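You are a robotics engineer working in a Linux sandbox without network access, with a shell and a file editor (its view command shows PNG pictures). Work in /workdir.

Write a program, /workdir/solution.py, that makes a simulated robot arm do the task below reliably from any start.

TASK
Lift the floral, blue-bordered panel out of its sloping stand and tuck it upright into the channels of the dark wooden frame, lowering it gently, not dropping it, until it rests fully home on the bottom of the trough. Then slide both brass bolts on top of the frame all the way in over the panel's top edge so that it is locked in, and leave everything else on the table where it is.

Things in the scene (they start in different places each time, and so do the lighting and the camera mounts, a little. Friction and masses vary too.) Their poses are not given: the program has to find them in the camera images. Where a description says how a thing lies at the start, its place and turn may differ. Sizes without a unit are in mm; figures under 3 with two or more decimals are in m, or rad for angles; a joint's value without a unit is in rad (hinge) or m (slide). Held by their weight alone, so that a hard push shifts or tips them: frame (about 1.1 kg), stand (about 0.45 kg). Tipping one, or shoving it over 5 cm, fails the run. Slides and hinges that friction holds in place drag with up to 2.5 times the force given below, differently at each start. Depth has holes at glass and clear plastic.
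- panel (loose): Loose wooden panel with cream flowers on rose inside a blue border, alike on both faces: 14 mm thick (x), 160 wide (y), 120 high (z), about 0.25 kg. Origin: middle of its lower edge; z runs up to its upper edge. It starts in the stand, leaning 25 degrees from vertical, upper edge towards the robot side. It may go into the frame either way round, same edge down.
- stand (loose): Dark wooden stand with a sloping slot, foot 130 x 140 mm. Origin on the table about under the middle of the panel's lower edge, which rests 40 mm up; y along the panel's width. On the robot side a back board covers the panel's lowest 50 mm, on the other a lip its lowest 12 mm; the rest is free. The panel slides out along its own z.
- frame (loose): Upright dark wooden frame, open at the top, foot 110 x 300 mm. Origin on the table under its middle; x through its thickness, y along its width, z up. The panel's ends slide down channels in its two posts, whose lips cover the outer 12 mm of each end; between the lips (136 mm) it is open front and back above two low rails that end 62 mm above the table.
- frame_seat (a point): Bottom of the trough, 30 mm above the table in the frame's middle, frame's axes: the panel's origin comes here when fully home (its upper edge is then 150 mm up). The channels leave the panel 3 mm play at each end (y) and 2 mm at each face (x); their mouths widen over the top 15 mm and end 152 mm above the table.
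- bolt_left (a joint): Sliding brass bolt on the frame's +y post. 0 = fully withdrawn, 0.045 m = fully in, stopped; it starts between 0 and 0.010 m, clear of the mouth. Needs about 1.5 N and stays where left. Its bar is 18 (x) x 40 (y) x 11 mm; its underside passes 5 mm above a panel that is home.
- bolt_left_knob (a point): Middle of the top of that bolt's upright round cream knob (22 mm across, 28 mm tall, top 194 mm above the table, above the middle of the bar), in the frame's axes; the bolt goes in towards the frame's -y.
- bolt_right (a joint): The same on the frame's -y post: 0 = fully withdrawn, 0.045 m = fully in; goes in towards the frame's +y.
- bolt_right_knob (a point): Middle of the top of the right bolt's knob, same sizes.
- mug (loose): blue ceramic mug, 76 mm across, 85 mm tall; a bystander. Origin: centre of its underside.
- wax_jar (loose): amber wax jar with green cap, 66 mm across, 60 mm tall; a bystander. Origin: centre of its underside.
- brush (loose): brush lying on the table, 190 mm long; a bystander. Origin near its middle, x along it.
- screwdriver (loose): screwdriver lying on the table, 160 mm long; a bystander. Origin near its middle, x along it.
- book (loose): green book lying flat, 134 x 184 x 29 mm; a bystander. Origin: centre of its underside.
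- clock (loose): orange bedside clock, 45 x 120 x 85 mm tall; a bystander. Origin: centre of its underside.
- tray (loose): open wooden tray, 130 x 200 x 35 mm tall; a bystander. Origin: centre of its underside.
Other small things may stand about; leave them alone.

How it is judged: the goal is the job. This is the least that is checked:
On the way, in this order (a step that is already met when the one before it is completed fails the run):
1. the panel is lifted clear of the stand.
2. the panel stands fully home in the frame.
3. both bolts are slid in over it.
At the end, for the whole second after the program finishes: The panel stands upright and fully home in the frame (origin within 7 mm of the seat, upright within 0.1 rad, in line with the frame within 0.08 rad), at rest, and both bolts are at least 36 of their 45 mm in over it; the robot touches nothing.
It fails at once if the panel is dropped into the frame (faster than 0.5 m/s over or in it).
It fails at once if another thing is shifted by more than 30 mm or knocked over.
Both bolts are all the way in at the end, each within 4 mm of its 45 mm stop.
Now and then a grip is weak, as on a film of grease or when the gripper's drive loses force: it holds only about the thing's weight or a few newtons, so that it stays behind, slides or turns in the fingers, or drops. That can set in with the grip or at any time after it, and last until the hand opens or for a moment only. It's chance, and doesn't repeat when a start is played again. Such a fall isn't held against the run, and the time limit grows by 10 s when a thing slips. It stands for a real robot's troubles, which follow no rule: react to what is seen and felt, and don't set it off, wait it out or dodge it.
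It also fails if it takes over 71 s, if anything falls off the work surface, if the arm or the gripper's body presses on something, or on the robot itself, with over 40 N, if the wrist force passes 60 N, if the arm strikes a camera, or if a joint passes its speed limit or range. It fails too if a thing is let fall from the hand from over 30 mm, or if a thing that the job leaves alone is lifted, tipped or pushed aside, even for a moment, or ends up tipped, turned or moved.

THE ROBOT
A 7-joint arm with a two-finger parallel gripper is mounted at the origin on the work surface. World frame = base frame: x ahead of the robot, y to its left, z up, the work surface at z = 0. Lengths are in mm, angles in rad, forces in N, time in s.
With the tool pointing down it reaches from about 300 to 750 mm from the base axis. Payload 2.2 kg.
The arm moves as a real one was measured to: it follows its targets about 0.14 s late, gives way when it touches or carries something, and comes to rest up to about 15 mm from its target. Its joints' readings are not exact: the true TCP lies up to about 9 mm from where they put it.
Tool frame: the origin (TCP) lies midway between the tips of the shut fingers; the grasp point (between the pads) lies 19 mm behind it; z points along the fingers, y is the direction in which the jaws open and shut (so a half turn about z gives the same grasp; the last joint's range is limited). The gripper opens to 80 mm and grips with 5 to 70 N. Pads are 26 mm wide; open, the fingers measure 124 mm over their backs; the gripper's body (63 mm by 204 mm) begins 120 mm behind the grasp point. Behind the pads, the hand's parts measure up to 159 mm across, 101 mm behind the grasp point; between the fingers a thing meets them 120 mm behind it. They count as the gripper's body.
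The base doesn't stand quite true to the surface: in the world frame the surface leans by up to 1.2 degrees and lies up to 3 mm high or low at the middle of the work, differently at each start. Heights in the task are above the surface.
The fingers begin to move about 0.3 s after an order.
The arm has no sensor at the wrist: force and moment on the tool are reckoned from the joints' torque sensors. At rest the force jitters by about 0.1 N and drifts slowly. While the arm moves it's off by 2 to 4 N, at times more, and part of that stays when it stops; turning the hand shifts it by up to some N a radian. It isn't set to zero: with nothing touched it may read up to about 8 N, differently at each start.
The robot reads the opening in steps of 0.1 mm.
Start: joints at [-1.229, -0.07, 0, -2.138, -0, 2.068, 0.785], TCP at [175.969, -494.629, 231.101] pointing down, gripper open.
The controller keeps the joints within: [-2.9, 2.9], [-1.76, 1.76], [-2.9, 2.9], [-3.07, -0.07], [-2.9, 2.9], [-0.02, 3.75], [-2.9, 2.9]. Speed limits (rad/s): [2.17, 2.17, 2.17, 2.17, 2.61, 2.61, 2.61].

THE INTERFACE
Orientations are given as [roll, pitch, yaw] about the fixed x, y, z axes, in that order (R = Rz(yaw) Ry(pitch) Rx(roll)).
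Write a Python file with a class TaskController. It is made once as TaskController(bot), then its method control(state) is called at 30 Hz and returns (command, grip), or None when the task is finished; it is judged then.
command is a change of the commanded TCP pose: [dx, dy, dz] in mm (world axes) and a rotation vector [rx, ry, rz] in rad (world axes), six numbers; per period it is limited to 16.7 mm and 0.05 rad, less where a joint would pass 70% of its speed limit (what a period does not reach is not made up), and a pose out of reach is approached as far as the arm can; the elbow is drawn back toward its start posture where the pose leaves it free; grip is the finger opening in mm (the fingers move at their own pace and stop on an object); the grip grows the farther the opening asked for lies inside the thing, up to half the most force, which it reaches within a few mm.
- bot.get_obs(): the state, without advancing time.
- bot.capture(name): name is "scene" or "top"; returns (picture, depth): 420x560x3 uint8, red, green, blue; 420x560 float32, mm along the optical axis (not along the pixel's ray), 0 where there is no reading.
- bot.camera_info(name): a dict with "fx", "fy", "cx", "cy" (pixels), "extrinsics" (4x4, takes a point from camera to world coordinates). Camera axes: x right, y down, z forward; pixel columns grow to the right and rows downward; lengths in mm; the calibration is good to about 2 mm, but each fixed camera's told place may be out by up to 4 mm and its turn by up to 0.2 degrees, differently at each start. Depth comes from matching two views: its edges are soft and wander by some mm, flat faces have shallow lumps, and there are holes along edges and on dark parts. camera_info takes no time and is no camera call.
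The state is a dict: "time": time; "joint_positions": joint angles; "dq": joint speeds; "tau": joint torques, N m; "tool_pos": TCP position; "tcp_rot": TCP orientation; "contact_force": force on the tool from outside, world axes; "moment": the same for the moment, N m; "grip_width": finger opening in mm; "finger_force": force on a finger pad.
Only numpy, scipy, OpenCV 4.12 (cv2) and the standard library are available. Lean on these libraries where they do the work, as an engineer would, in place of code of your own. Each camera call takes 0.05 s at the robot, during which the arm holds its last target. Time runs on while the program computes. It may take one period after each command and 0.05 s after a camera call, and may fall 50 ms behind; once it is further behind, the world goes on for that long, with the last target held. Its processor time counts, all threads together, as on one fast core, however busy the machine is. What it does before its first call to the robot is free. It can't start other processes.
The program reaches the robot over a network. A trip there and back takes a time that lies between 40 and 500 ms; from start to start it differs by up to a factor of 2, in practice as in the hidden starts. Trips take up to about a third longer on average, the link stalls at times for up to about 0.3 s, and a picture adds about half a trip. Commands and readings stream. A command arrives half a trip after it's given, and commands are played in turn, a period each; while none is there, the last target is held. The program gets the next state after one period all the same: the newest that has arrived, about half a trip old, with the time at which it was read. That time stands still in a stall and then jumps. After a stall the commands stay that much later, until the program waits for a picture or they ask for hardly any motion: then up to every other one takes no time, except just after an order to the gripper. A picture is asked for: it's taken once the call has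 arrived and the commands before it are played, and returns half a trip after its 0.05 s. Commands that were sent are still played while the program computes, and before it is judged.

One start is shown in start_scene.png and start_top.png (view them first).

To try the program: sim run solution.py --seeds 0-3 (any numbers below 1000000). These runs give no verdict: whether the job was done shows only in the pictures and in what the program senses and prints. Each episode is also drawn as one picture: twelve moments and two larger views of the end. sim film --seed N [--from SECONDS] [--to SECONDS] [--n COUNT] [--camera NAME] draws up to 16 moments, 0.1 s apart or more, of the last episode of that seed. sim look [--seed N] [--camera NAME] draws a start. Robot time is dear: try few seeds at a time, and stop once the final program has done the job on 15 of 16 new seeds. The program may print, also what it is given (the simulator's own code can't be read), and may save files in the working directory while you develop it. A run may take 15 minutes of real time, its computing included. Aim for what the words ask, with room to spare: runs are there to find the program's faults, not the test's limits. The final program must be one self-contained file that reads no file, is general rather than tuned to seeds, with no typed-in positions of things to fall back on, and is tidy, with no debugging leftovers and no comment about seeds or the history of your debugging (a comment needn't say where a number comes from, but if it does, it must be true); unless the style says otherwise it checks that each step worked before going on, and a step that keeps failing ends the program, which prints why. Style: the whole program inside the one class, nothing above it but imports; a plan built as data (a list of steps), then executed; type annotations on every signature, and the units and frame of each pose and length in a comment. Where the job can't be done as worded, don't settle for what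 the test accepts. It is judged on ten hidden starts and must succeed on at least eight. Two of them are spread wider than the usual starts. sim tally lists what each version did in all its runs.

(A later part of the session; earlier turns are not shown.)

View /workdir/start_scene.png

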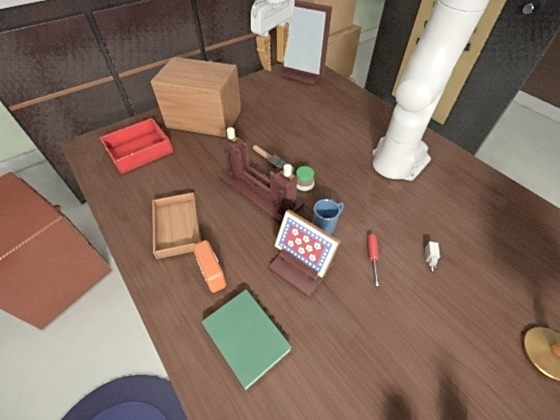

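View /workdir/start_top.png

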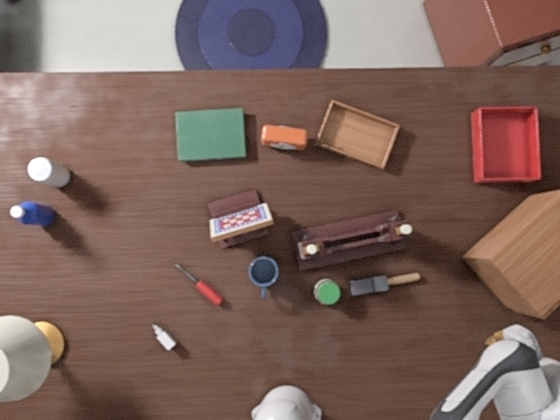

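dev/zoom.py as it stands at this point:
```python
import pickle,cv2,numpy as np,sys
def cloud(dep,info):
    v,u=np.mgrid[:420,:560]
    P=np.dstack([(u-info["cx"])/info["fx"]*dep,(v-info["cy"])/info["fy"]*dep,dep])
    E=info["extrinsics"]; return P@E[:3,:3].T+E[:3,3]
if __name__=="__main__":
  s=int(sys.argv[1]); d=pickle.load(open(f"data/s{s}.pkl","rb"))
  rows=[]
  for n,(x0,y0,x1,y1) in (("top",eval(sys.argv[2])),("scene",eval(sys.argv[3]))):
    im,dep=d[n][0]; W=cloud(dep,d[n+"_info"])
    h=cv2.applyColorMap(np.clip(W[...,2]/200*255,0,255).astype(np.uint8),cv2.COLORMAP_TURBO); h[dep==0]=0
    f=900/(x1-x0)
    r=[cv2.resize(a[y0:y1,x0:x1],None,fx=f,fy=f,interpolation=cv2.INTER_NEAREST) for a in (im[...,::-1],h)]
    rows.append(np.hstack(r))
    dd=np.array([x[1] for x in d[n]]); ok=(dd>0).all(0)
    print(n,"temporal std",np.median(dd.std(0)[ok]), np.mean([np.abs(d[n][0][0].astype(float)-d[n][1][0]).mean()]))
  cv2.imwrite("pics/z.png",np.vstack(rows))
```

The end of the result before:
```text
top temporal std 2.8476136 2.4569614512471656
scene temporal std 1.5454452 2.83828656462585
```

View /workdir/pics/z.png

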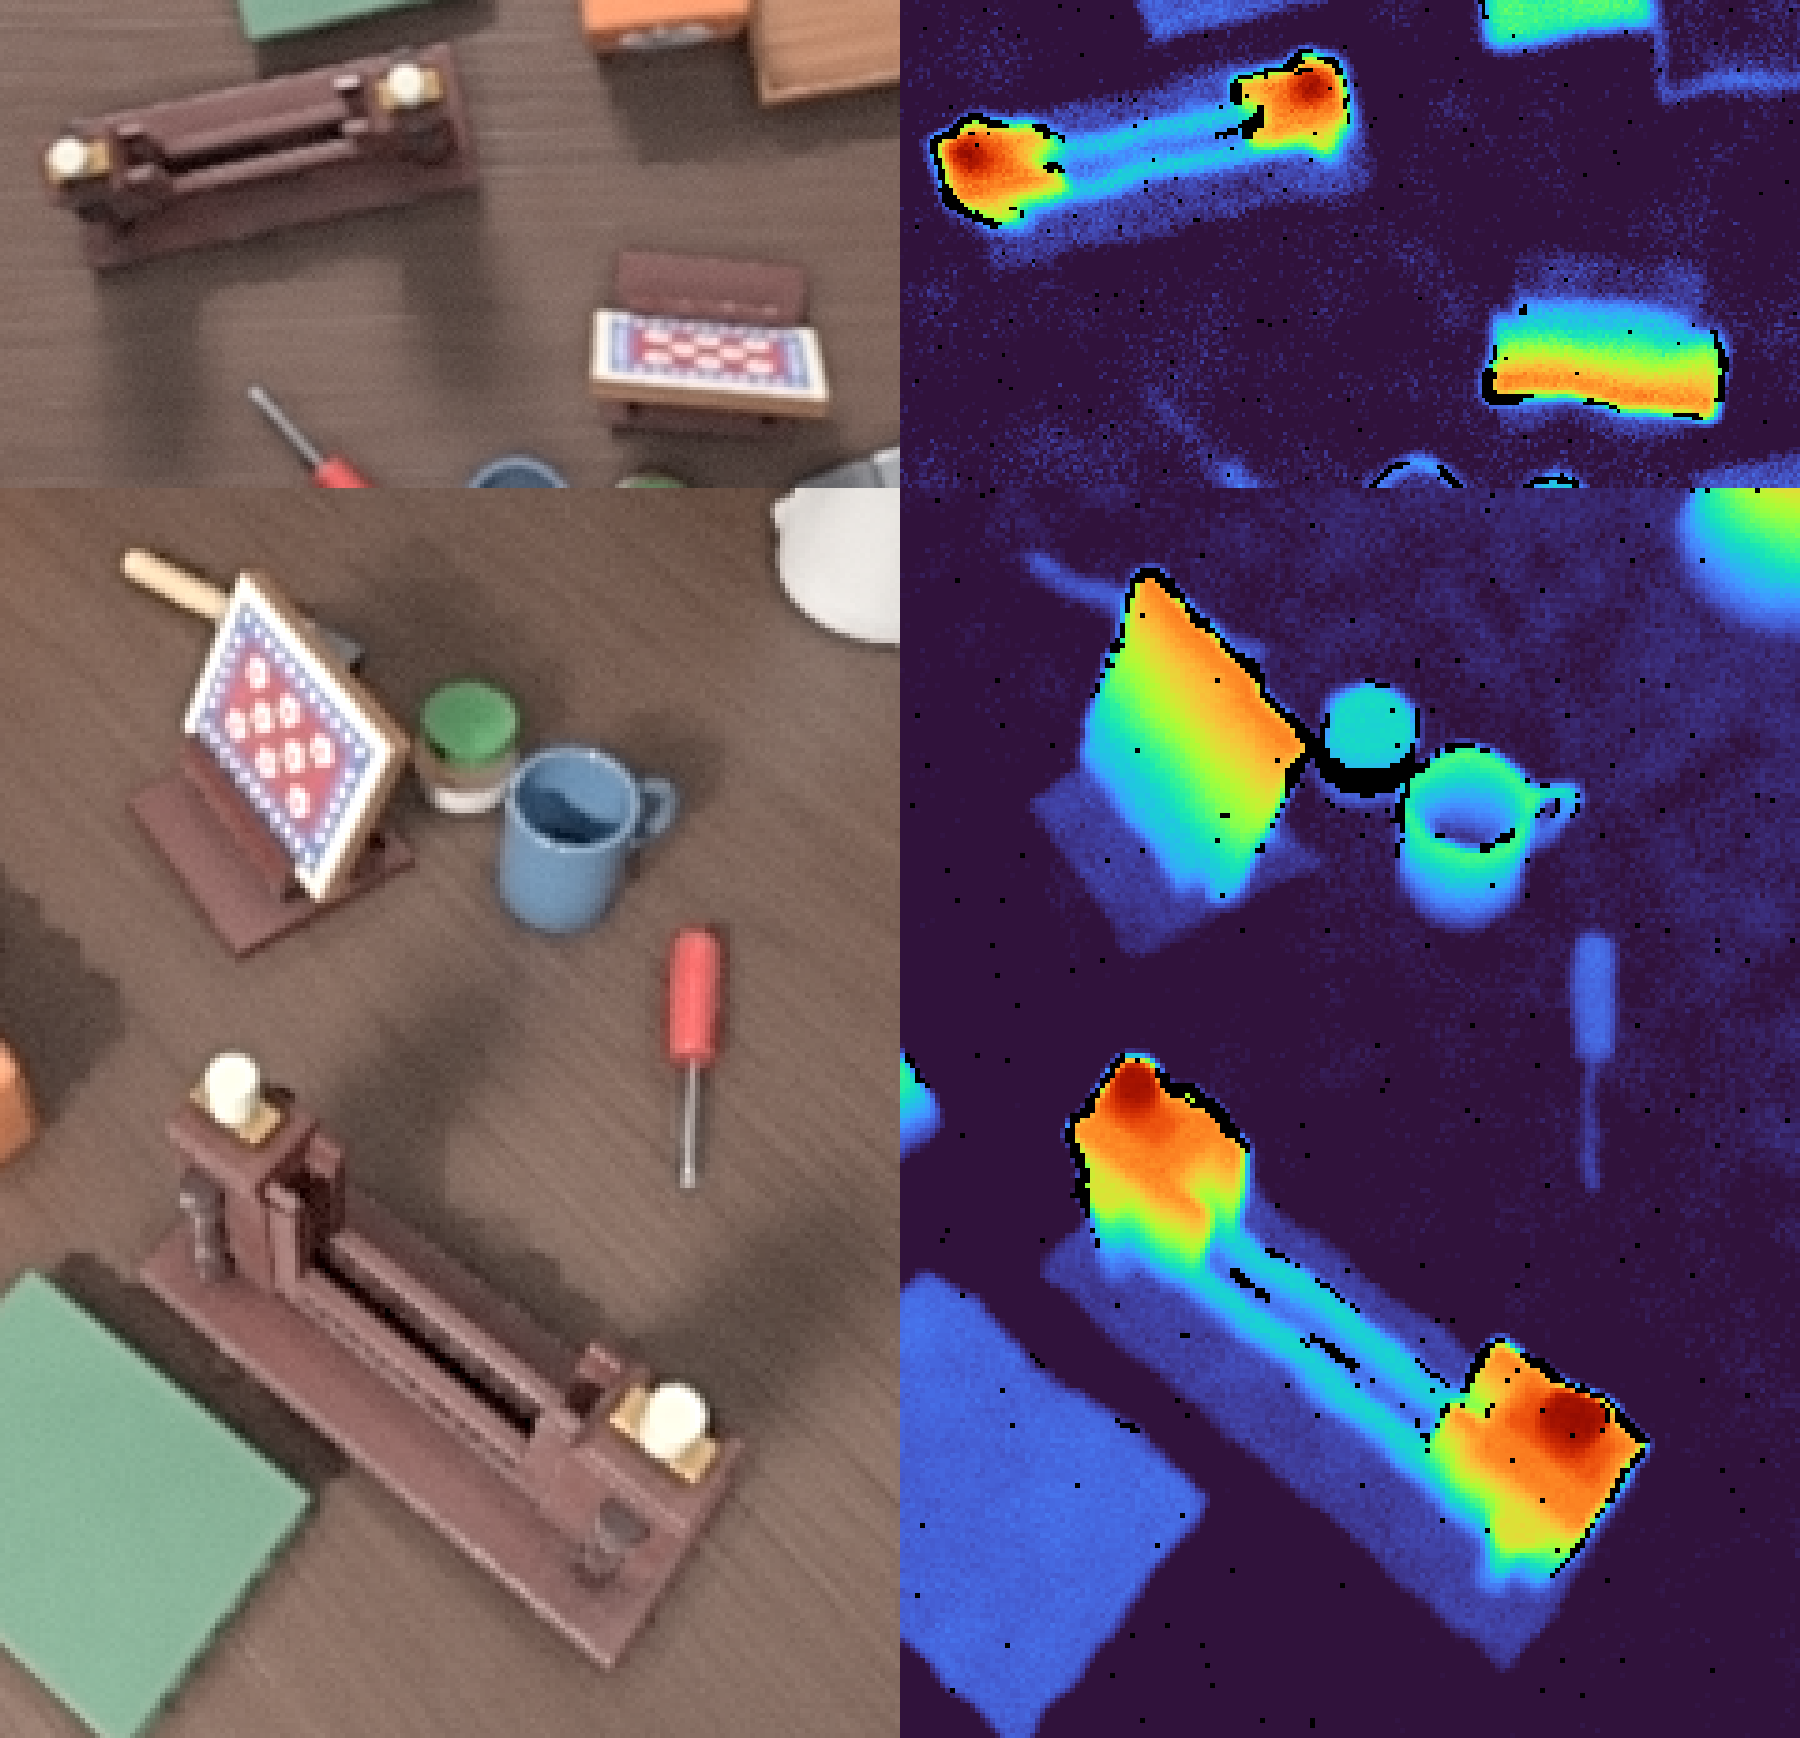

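```bash
cd /workdir; sim look --seed 1 --camera foo; cat > dev/p1.py <<'E'
import pickle,cv2,numpy as np,sys
sys.path.insert(0,"dev")
from zoom import cloud
np.set_printoptions(precision=1,suppress=True,linewidth=160)
def plane(W,dep):
    m=(dep>0)&(W[...,0]>200)&(W[...,0]<800)&(abs(W[...,1])<450)&(abs(W[...,2])<30)
    P=W[m][::5]; A=np.c_[P[:,:2]-[500,0],np.ones(len(P))]; k=np.ones(len(P),bool)
    for t in (12,8,6,5):
        c=np.linalg.lstsq(A[k],P[k,2],rcond=None)[0]; k=abs(A@c-P[:,2])<t
    return c
def load(s,n):
    d=pickle.load(open(f"data/s{s}.pkl","rb"))
    im=np.mean([x[0] for x in d[n]],0); dd=np.array([x[1] for x in d[n]]); c=(dd>0).sum(0); dep=dd.sum(0)/np.maximum(c,1)
    return im,dep,d[n+"_info"]
def knobs(im,dep,info):
    W=cloud(dep,info); c=plane(W,dep); H=W[...,2]-((W[...,:2]-[500,0])@c[:2]+c[2])
    near=(dep>0)&(W[...,0]>300)&(W[...,0]<800)&(abs(W[...,1])<450)&(H>168)&(H<215)
    m=(im.min(2)>150)
    n,l,st,ce=cv2.connectedComponentsWithStats(m.astype(np.uint8))
    out=[]
    for i in range(1,n):
        k=l==i
        if 20<st[i,4]<400 and near[k].mean()>.4:
            out.append((ce[i],st[i,4],np.percentile(H[k&near],80)))
    return c,out
def ray(info,uv): return info["extrinsics"][:3,3],info["extrinsics"][:3,:3]@np.array([(uv[0]-info["cx"])/info["fx"],(uv[1]-info["cy"])/info["fy"],1])
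def hit(info,uv,c,h):
    o,r=ray(info,uv); n=np.array([-c[0],-c[1],1]);p0=np.array([500,0,c[2]])+n/np.linalg.norm(n)*h
    return o+r*((p0-o)@n)/(r@n)
if __name__=="__main__":
  for s in range(12):
    for n in ("top","scene"):
        im,dep,info=load(s,n); c,o=knobs(im,dep,info)
        P=sorted([hit(info,k[0],c,182) for k in o],key=lambda p:p[1])
        print(s,n,c*[1000,1000,1],[(int(k[1]),round(k[2])) for k in o],*P, "sep %.1f yaw %.2f"%(np.linalg.norm(P[0]-P[-1]),np.degrees(np.arctan2(-(P[-1]-P[0])[0],(P[-1]-P[0])[1]))) if len(P)>1 else "")
E
python3 dev/p1.py
```

```text
0 top [-0.5 11.4  3.3] [(98, 189), (108, 189)] [ 514.1 -197.1  183.1] [564.1  31.3 185.7] sep 233.8 yaw -12.34
0 scene [-4.1 13.9  4.7] [(95, 190), (113, 193)] [ 508. -195.  184.] [557.5  30.6 186.9] sep 231.0 yaw -12.39
1 top [-14.6   2.3  -1.3] [(82, 189), (77, 191)] [659.6 124.9 178.7] [615.  350.7 179.9] sep 230.2 yaw 11.18
1 scene [-14.8   0.3  -0.6] [(125, 192), (169, 193)] [662.7 117.6 179.1] [618.3 341.1 179.8] sep 227.9 yaw 11.22
2 top [ 7.1 13.8 -0.8] [(85, 190), (101, 189)] [ 514.1 -409.2  175.7] [ 555.3 -182.6  179.1] sep 230.3 yaw -10.29
2 scene [ 4.4 17.6 -7. ] [(71, 188), (82, 190)] [ 506.7 -404.7  167.9] [ 546.8 -181.8  172. ] sep 226.5 yaw -10.20
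3 top [20.7  3.2 -1.2] [(83, 193), (85, 190)] [619.5  29.5 183.5] [611.6 257.6 184. ] sep 228.3 yaw 2.00
3 scene [21.8  4.  -6.9] [(107, 194), (125, 195)] [617.   31.3 177.8] [607.4 258.9 178.5] sep 227.8 yaw 2.40
4 top [-14.2  -4.6   4.5] [(84, 191), (90, 190)] [ 547.1 -156.4  186.6] [589.1  62.1 185. ] sep 222.5 yaw -10.88
4 scene [-12.8  -3.1   4.6] [(84, 190), (99, 191)] [ 549.2 -155.1  186.5] [589.4  63.2 185.3] sep 221.9 yaw -10.45
5 top [ 1.5 16.9 -8.2] [(76, 189), (87, 189)] [ 463.6 -186.4  170.7] [514.   39.6 174.6] sep 231.6 yaw -12.56
5 scene [-1.3 15.5 -2.9] [(84, 189), (105, 191)] [ 465.5 -187.9  176.2] [514.   37.3 179.7] sep 230.4 yaw -12.17
6 top [-12.8  -1.    9.5] [(91, 185), (93, 190)] [534.1 102.7 191. ] [493.6 329.8 191.3] sep 230.7 yaw 10.13
6 scene [-11.9   2.4   5.8] [(99, 193), (96, 193)] [537.6 109.1 187.6] [494.1 332.  188.7] sep 227.1 yaw 11.03
7 top [12.6 15.5 -3. ] [(96, 190), (96, 192)] [480.4  99.  180.3] [507.6 329.5 184.2] sep 232.1 yaw -6.73
7 scene [ 7.3 16.7 -3. ] [(129, 193), (125, 194)] [477.6 102.2 180.6] [502.1 328.7 184.6] sep 227.9 yaw -6.18
8 top [-6.7 -2.1  2.9] [(100, 191), (89, 190)] [ 628.  -330.8  184.7] [ 599.4 -102.9  184.4] sep 229.7 yaw 7.13
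8 scene [-4.4 -5.5 -3.9] [(86, 187), (104, 190)] [ 629.1 -331.8  179.3] [ 600.3 -100.5  178.2] sep 233.1 yaw 7.11
9 top [-11.8  -8.   -7.6] [(82, 187), (93, 192)] [657.1  59.2 172.1] [629.8 283.  170.6] sep 225.5 yaw 6.95
9 scene [-11.9  -5.1  -1.4] [(122, 192), (140, 193)] [647.5  60.  178.6] [619.7 280.  177.8] sep 221.8 yaw 7.20
10 top [-13.2   8.3  -2.8] [(104, 191), (102, 189)] [554.7 162.  179.8] [542.2 389.9 181.9] sep 228.2 yaw 3.14
10 scene [-10.7   7.8  -0.2] [(137, 193), (158, 195)] [554.3 164.5 182.5] [540.4 390.9 184.4] sep 226.8 yaw 3.52
11 top [ 6.1 -7.2 -1.6] [(81, 189), (75, 189)] [594.9  38.5 180.7] [629.9 274.4 179.2] sep 238.5 yaw -8.44
11 scene [ 6.8 -7.4 -2.5] [(128, 192)] [631.7 271.3 178.4] 
refused: cameras: scene, top
```

```bash
cd /workdir; cat > dev/p2.py <<'E'
from p1 import *
def proj(info,P):
    E=info["extrinsics"]; C=(P-E[:3,3])@E[:3,:3]
    return np.stack([C[...,0]/C[...,2]*info["fx"]+info["cx"],C[...,1]/C[...,2]*info["fy"]+info["cy"]],-1)
def fr(s,n):
    im,dep,info=load(s,n); c,o=knobs(im,dep,info)
    P=sorted([hit(info,k[0],c,182) for k in o],key=lambda p:p[1])
    z=np.array([-c[0],-c[1],1]);z/=np.linalg.norm(z); y=P[1]-P[0];y/=np.linalg.norm(y);R=np.c_[np.cross(y,z),y,z]
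    return im,dep,info,R,(P[0]+P[1])/2-182*z
def ortho(im,info,R,o,h,k=3):
    x,y=np.mgrid[-80:80:1/k,-170:170:1/k]; P=np.dstack([x,y,0*x+h])@R.T+o
    uv=proj(info,P).astype(np.float32)
    a=cv2.remap(im.astype(np.float32),uv[...,0],uv[...,1],cv2.INTER_CUBIC)
    a=np.clip(a*1.5,0,255).astype(np.uint8)[...,::-1].copy()
    for t in range(-160,161,20): a[:8,(t+170)*k]=255; a[::12,(t+170)*k]=(0,255,0)
    for t in range(-60,61,20): a[(t+80)*k,::12]=(0,255,0)
    return a
if __name__=="__main__":
  rows=[]
  for s,n in ((1,"scene"),(10,"scene"),(4,"top"),(0,"scene")):
    im,dep,info,R,o=fr(s,n)
    rows.append(np.hstack([ortho(im,info,R,o,h) for h in (12,153)]))
  cv2.imwrite("pics/z.png",np.vstack(rows))
E
python3 dev/p2.py
```

View /workdir/pics/z.png

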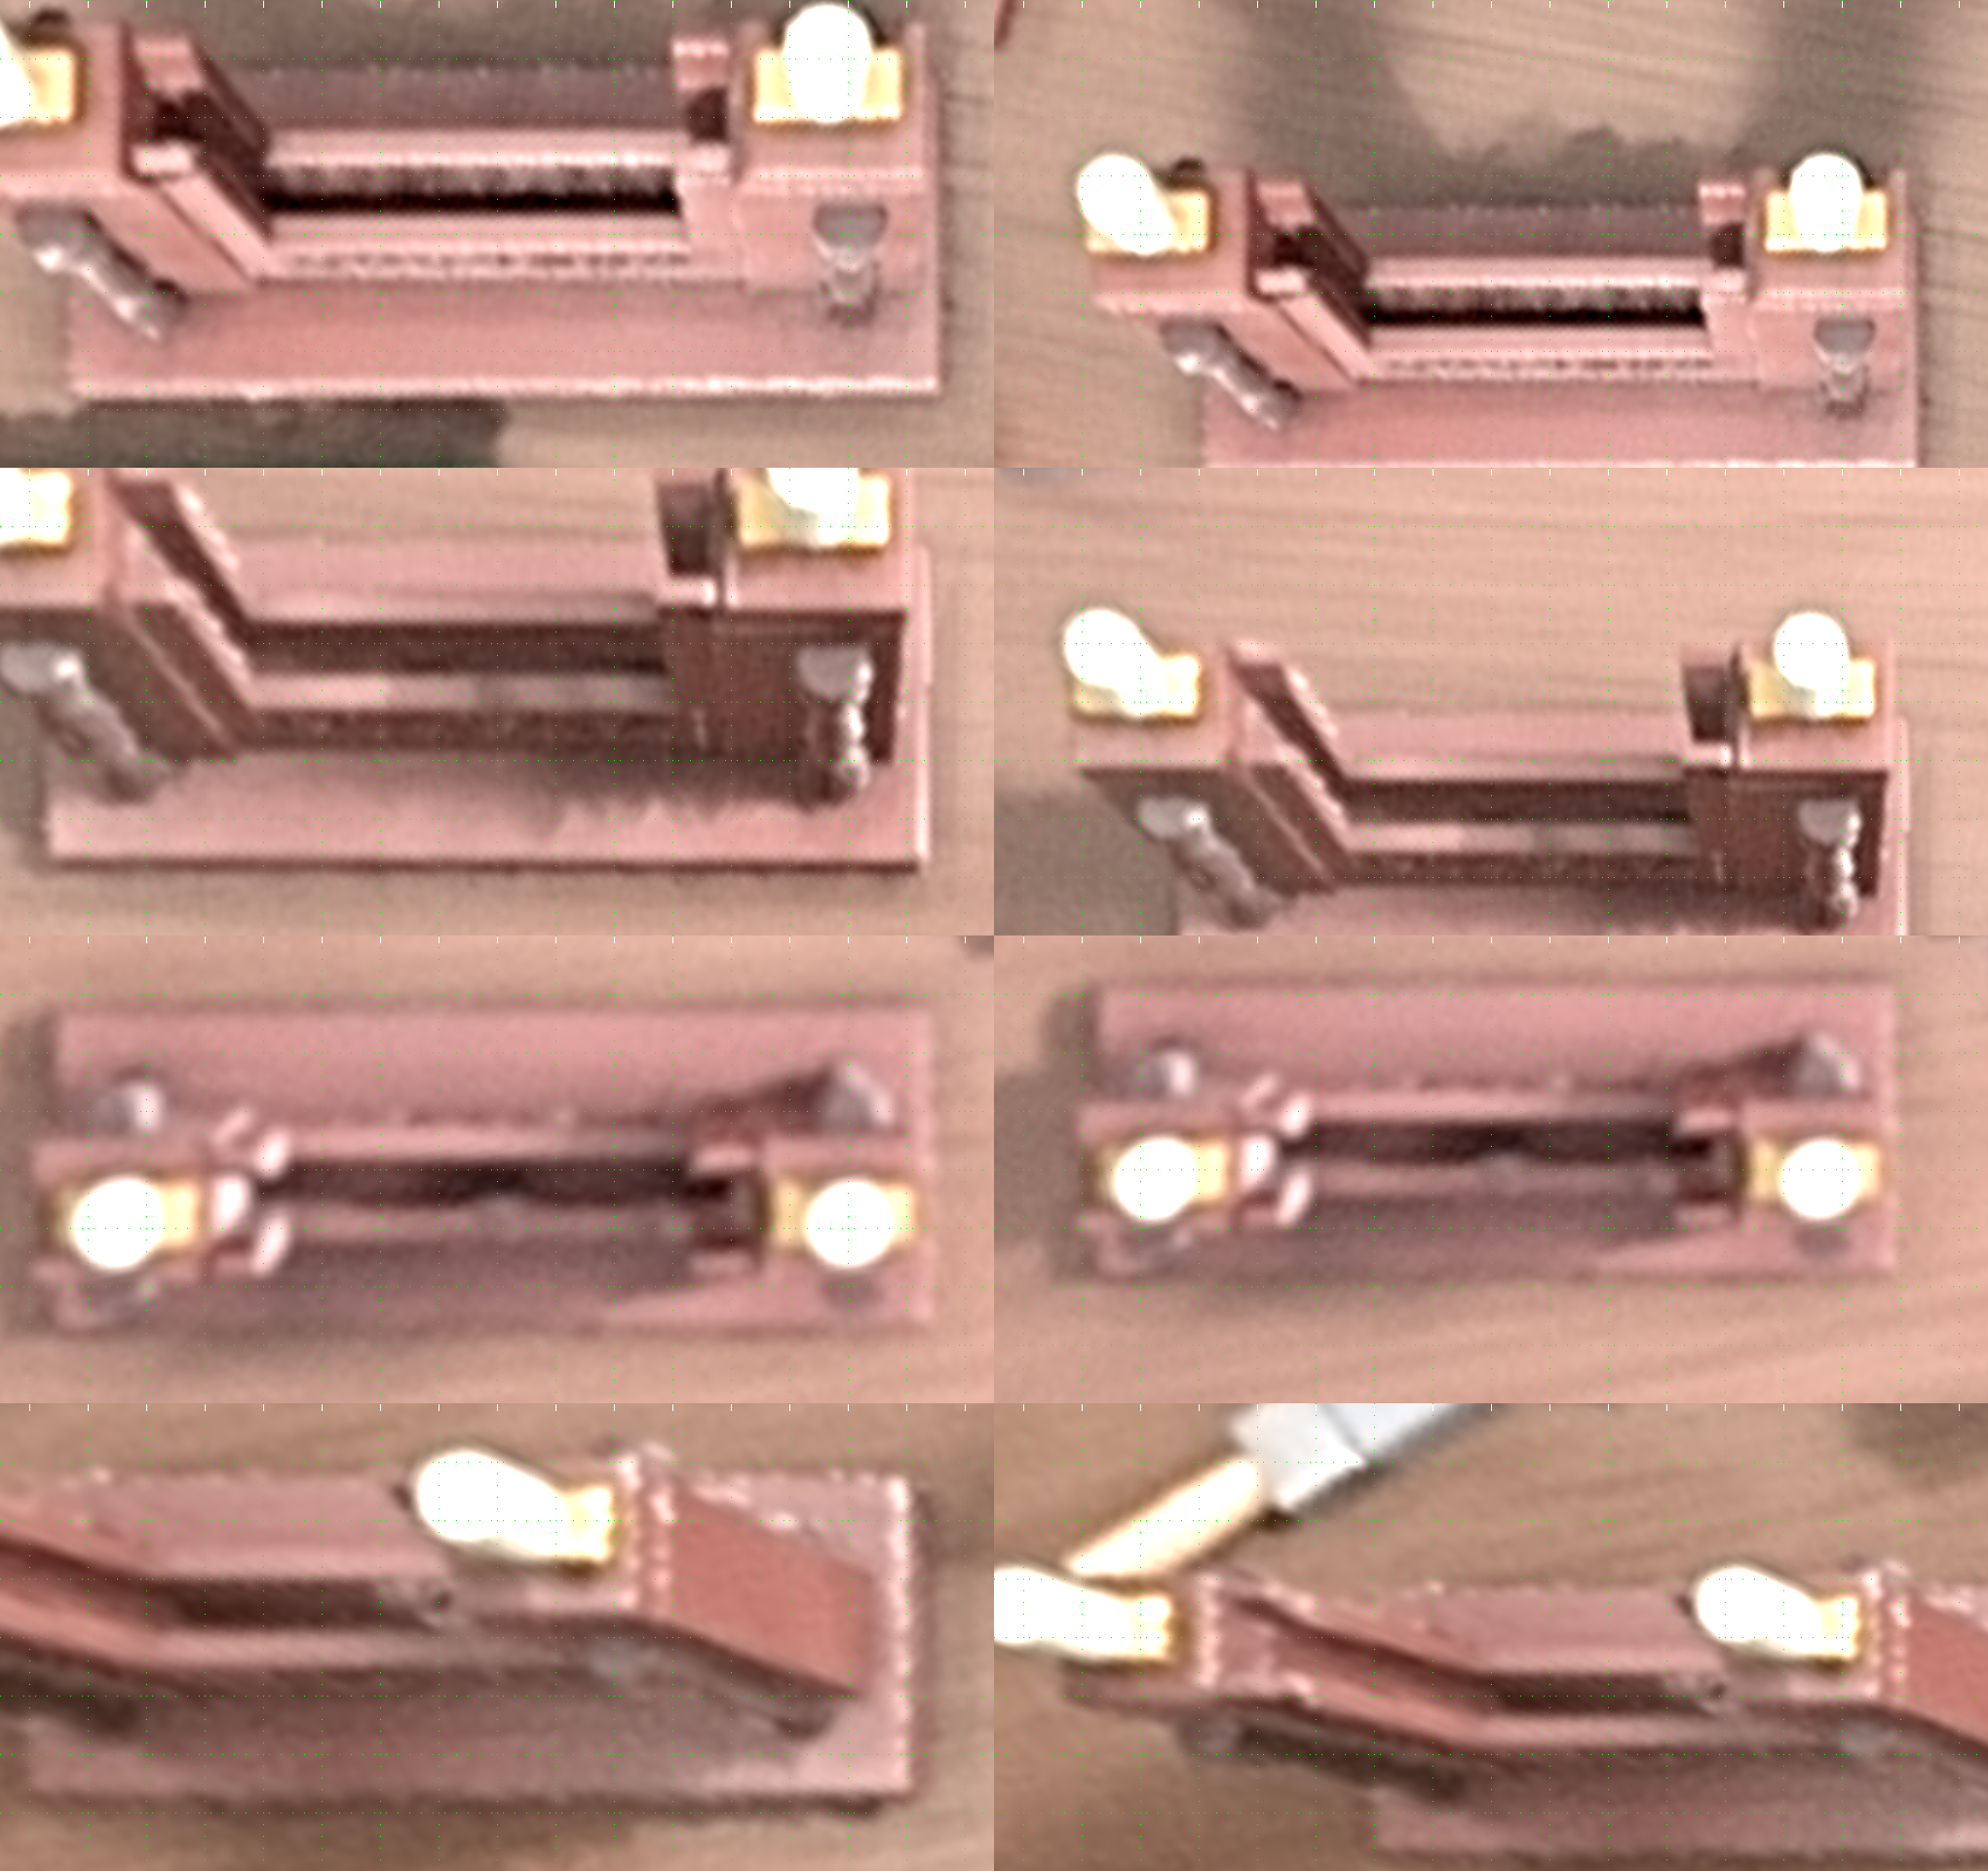

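```bash
cd /workdir; cat > dev/p3.py <<'E'
from p2 import *
def panel(s,n="scene"):
    im,dep,info=load(s,n); W=cloud(dep,info); c=plane(W,dep); H=W[...,2]-((W[...,:2]-[500,0])@c[:2]+c[2])
    R,G,B=im.transpose(2,0,1)
    blue=(B>R+8)&(B>G+5); rose=(R>G+45)&(B>G-5)
    k=np.ones((9,9),np.uint8)
    m=(cv2.dilate(blue.astype(np.uint8),k)&cv2.dilate(rose.astype(np.uint8),k)>0)&(H>55)&(H<160)&(dep>0)&(blue|rose)&(W[...,0]>350)&(abs(W[...,1])<450)
    nn,l,st,_=cv2.connectedComponentsWithStats(cv2.dilate(m.astype(np.uint8),np.ones((5,5),np.uint8))); m&=l==1+st[1:,4].argmax()
    P=W[m]; o=P.mean(0); x=np.linalg.svd(P-o,full_matrices=False)[2][2]; x*=np.sign(x[2])
    up=np.array([-c[0],-c[1],1]); y=np.cross(up,x);y/=np.linalg.norm(y); z=np.cross(x,y)
    zz,yy=np.mgrid[80:-80:-1/3,-100:100:1/3]; uv=proj(info,o+yy[...,None]*y+zz[...,None]*z).astype(np.float32)
    a=np.clip(cv2.remap(im.astype(np.float32),uv[...,0],uv[...,1],cv2.INTER_CUBIC),0,255).astype(np.uint8)[...,::-1].copy()
    a[::30,::30]=(0,255,0)
    print(s,o,np.degrees(np.arcsin(x@up)),np.degrees(np.arctan2(x[1],x[0])))
    return a
ims=[panel(s) for s in range(12)]
cv2.imwrite("pics/z.png",np.vstack([np.hstack(ims[i*3:i*3+3]) for i in range(4)]))
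E
python3 dev/p3.py
```

View /workdir/pics/z.png

```text
0 [483.  311.8 110.4] 25.181289562110642 28.907008026373823
1 [480.3 -77.4 102.5] 24.931685997001345 -6.848499590662208
2 [527.3 192.5 109.2] 25.329692418051135 -11.563249101739233
Traceback (most recent call last):
  File "/workdir/dev/p3.py", line 16, in <module>
    ims=[panel(s) for s in range(12)]
         ~~~~~^^^
  File "/workdir/dev/p3.py", line 8, in panel
    nn,l,st,_=cv2.connectedComponentsWithStats(cv2.dilate(m.astype(np.uint8),np.ones((5,5),np.uint8))); m&=l==1+st[1:,4].argmax()
                                                                                                                ~~~~~~~~~~~~~~~^^
ValueError: attempt to get argmax of an empty sequence
```

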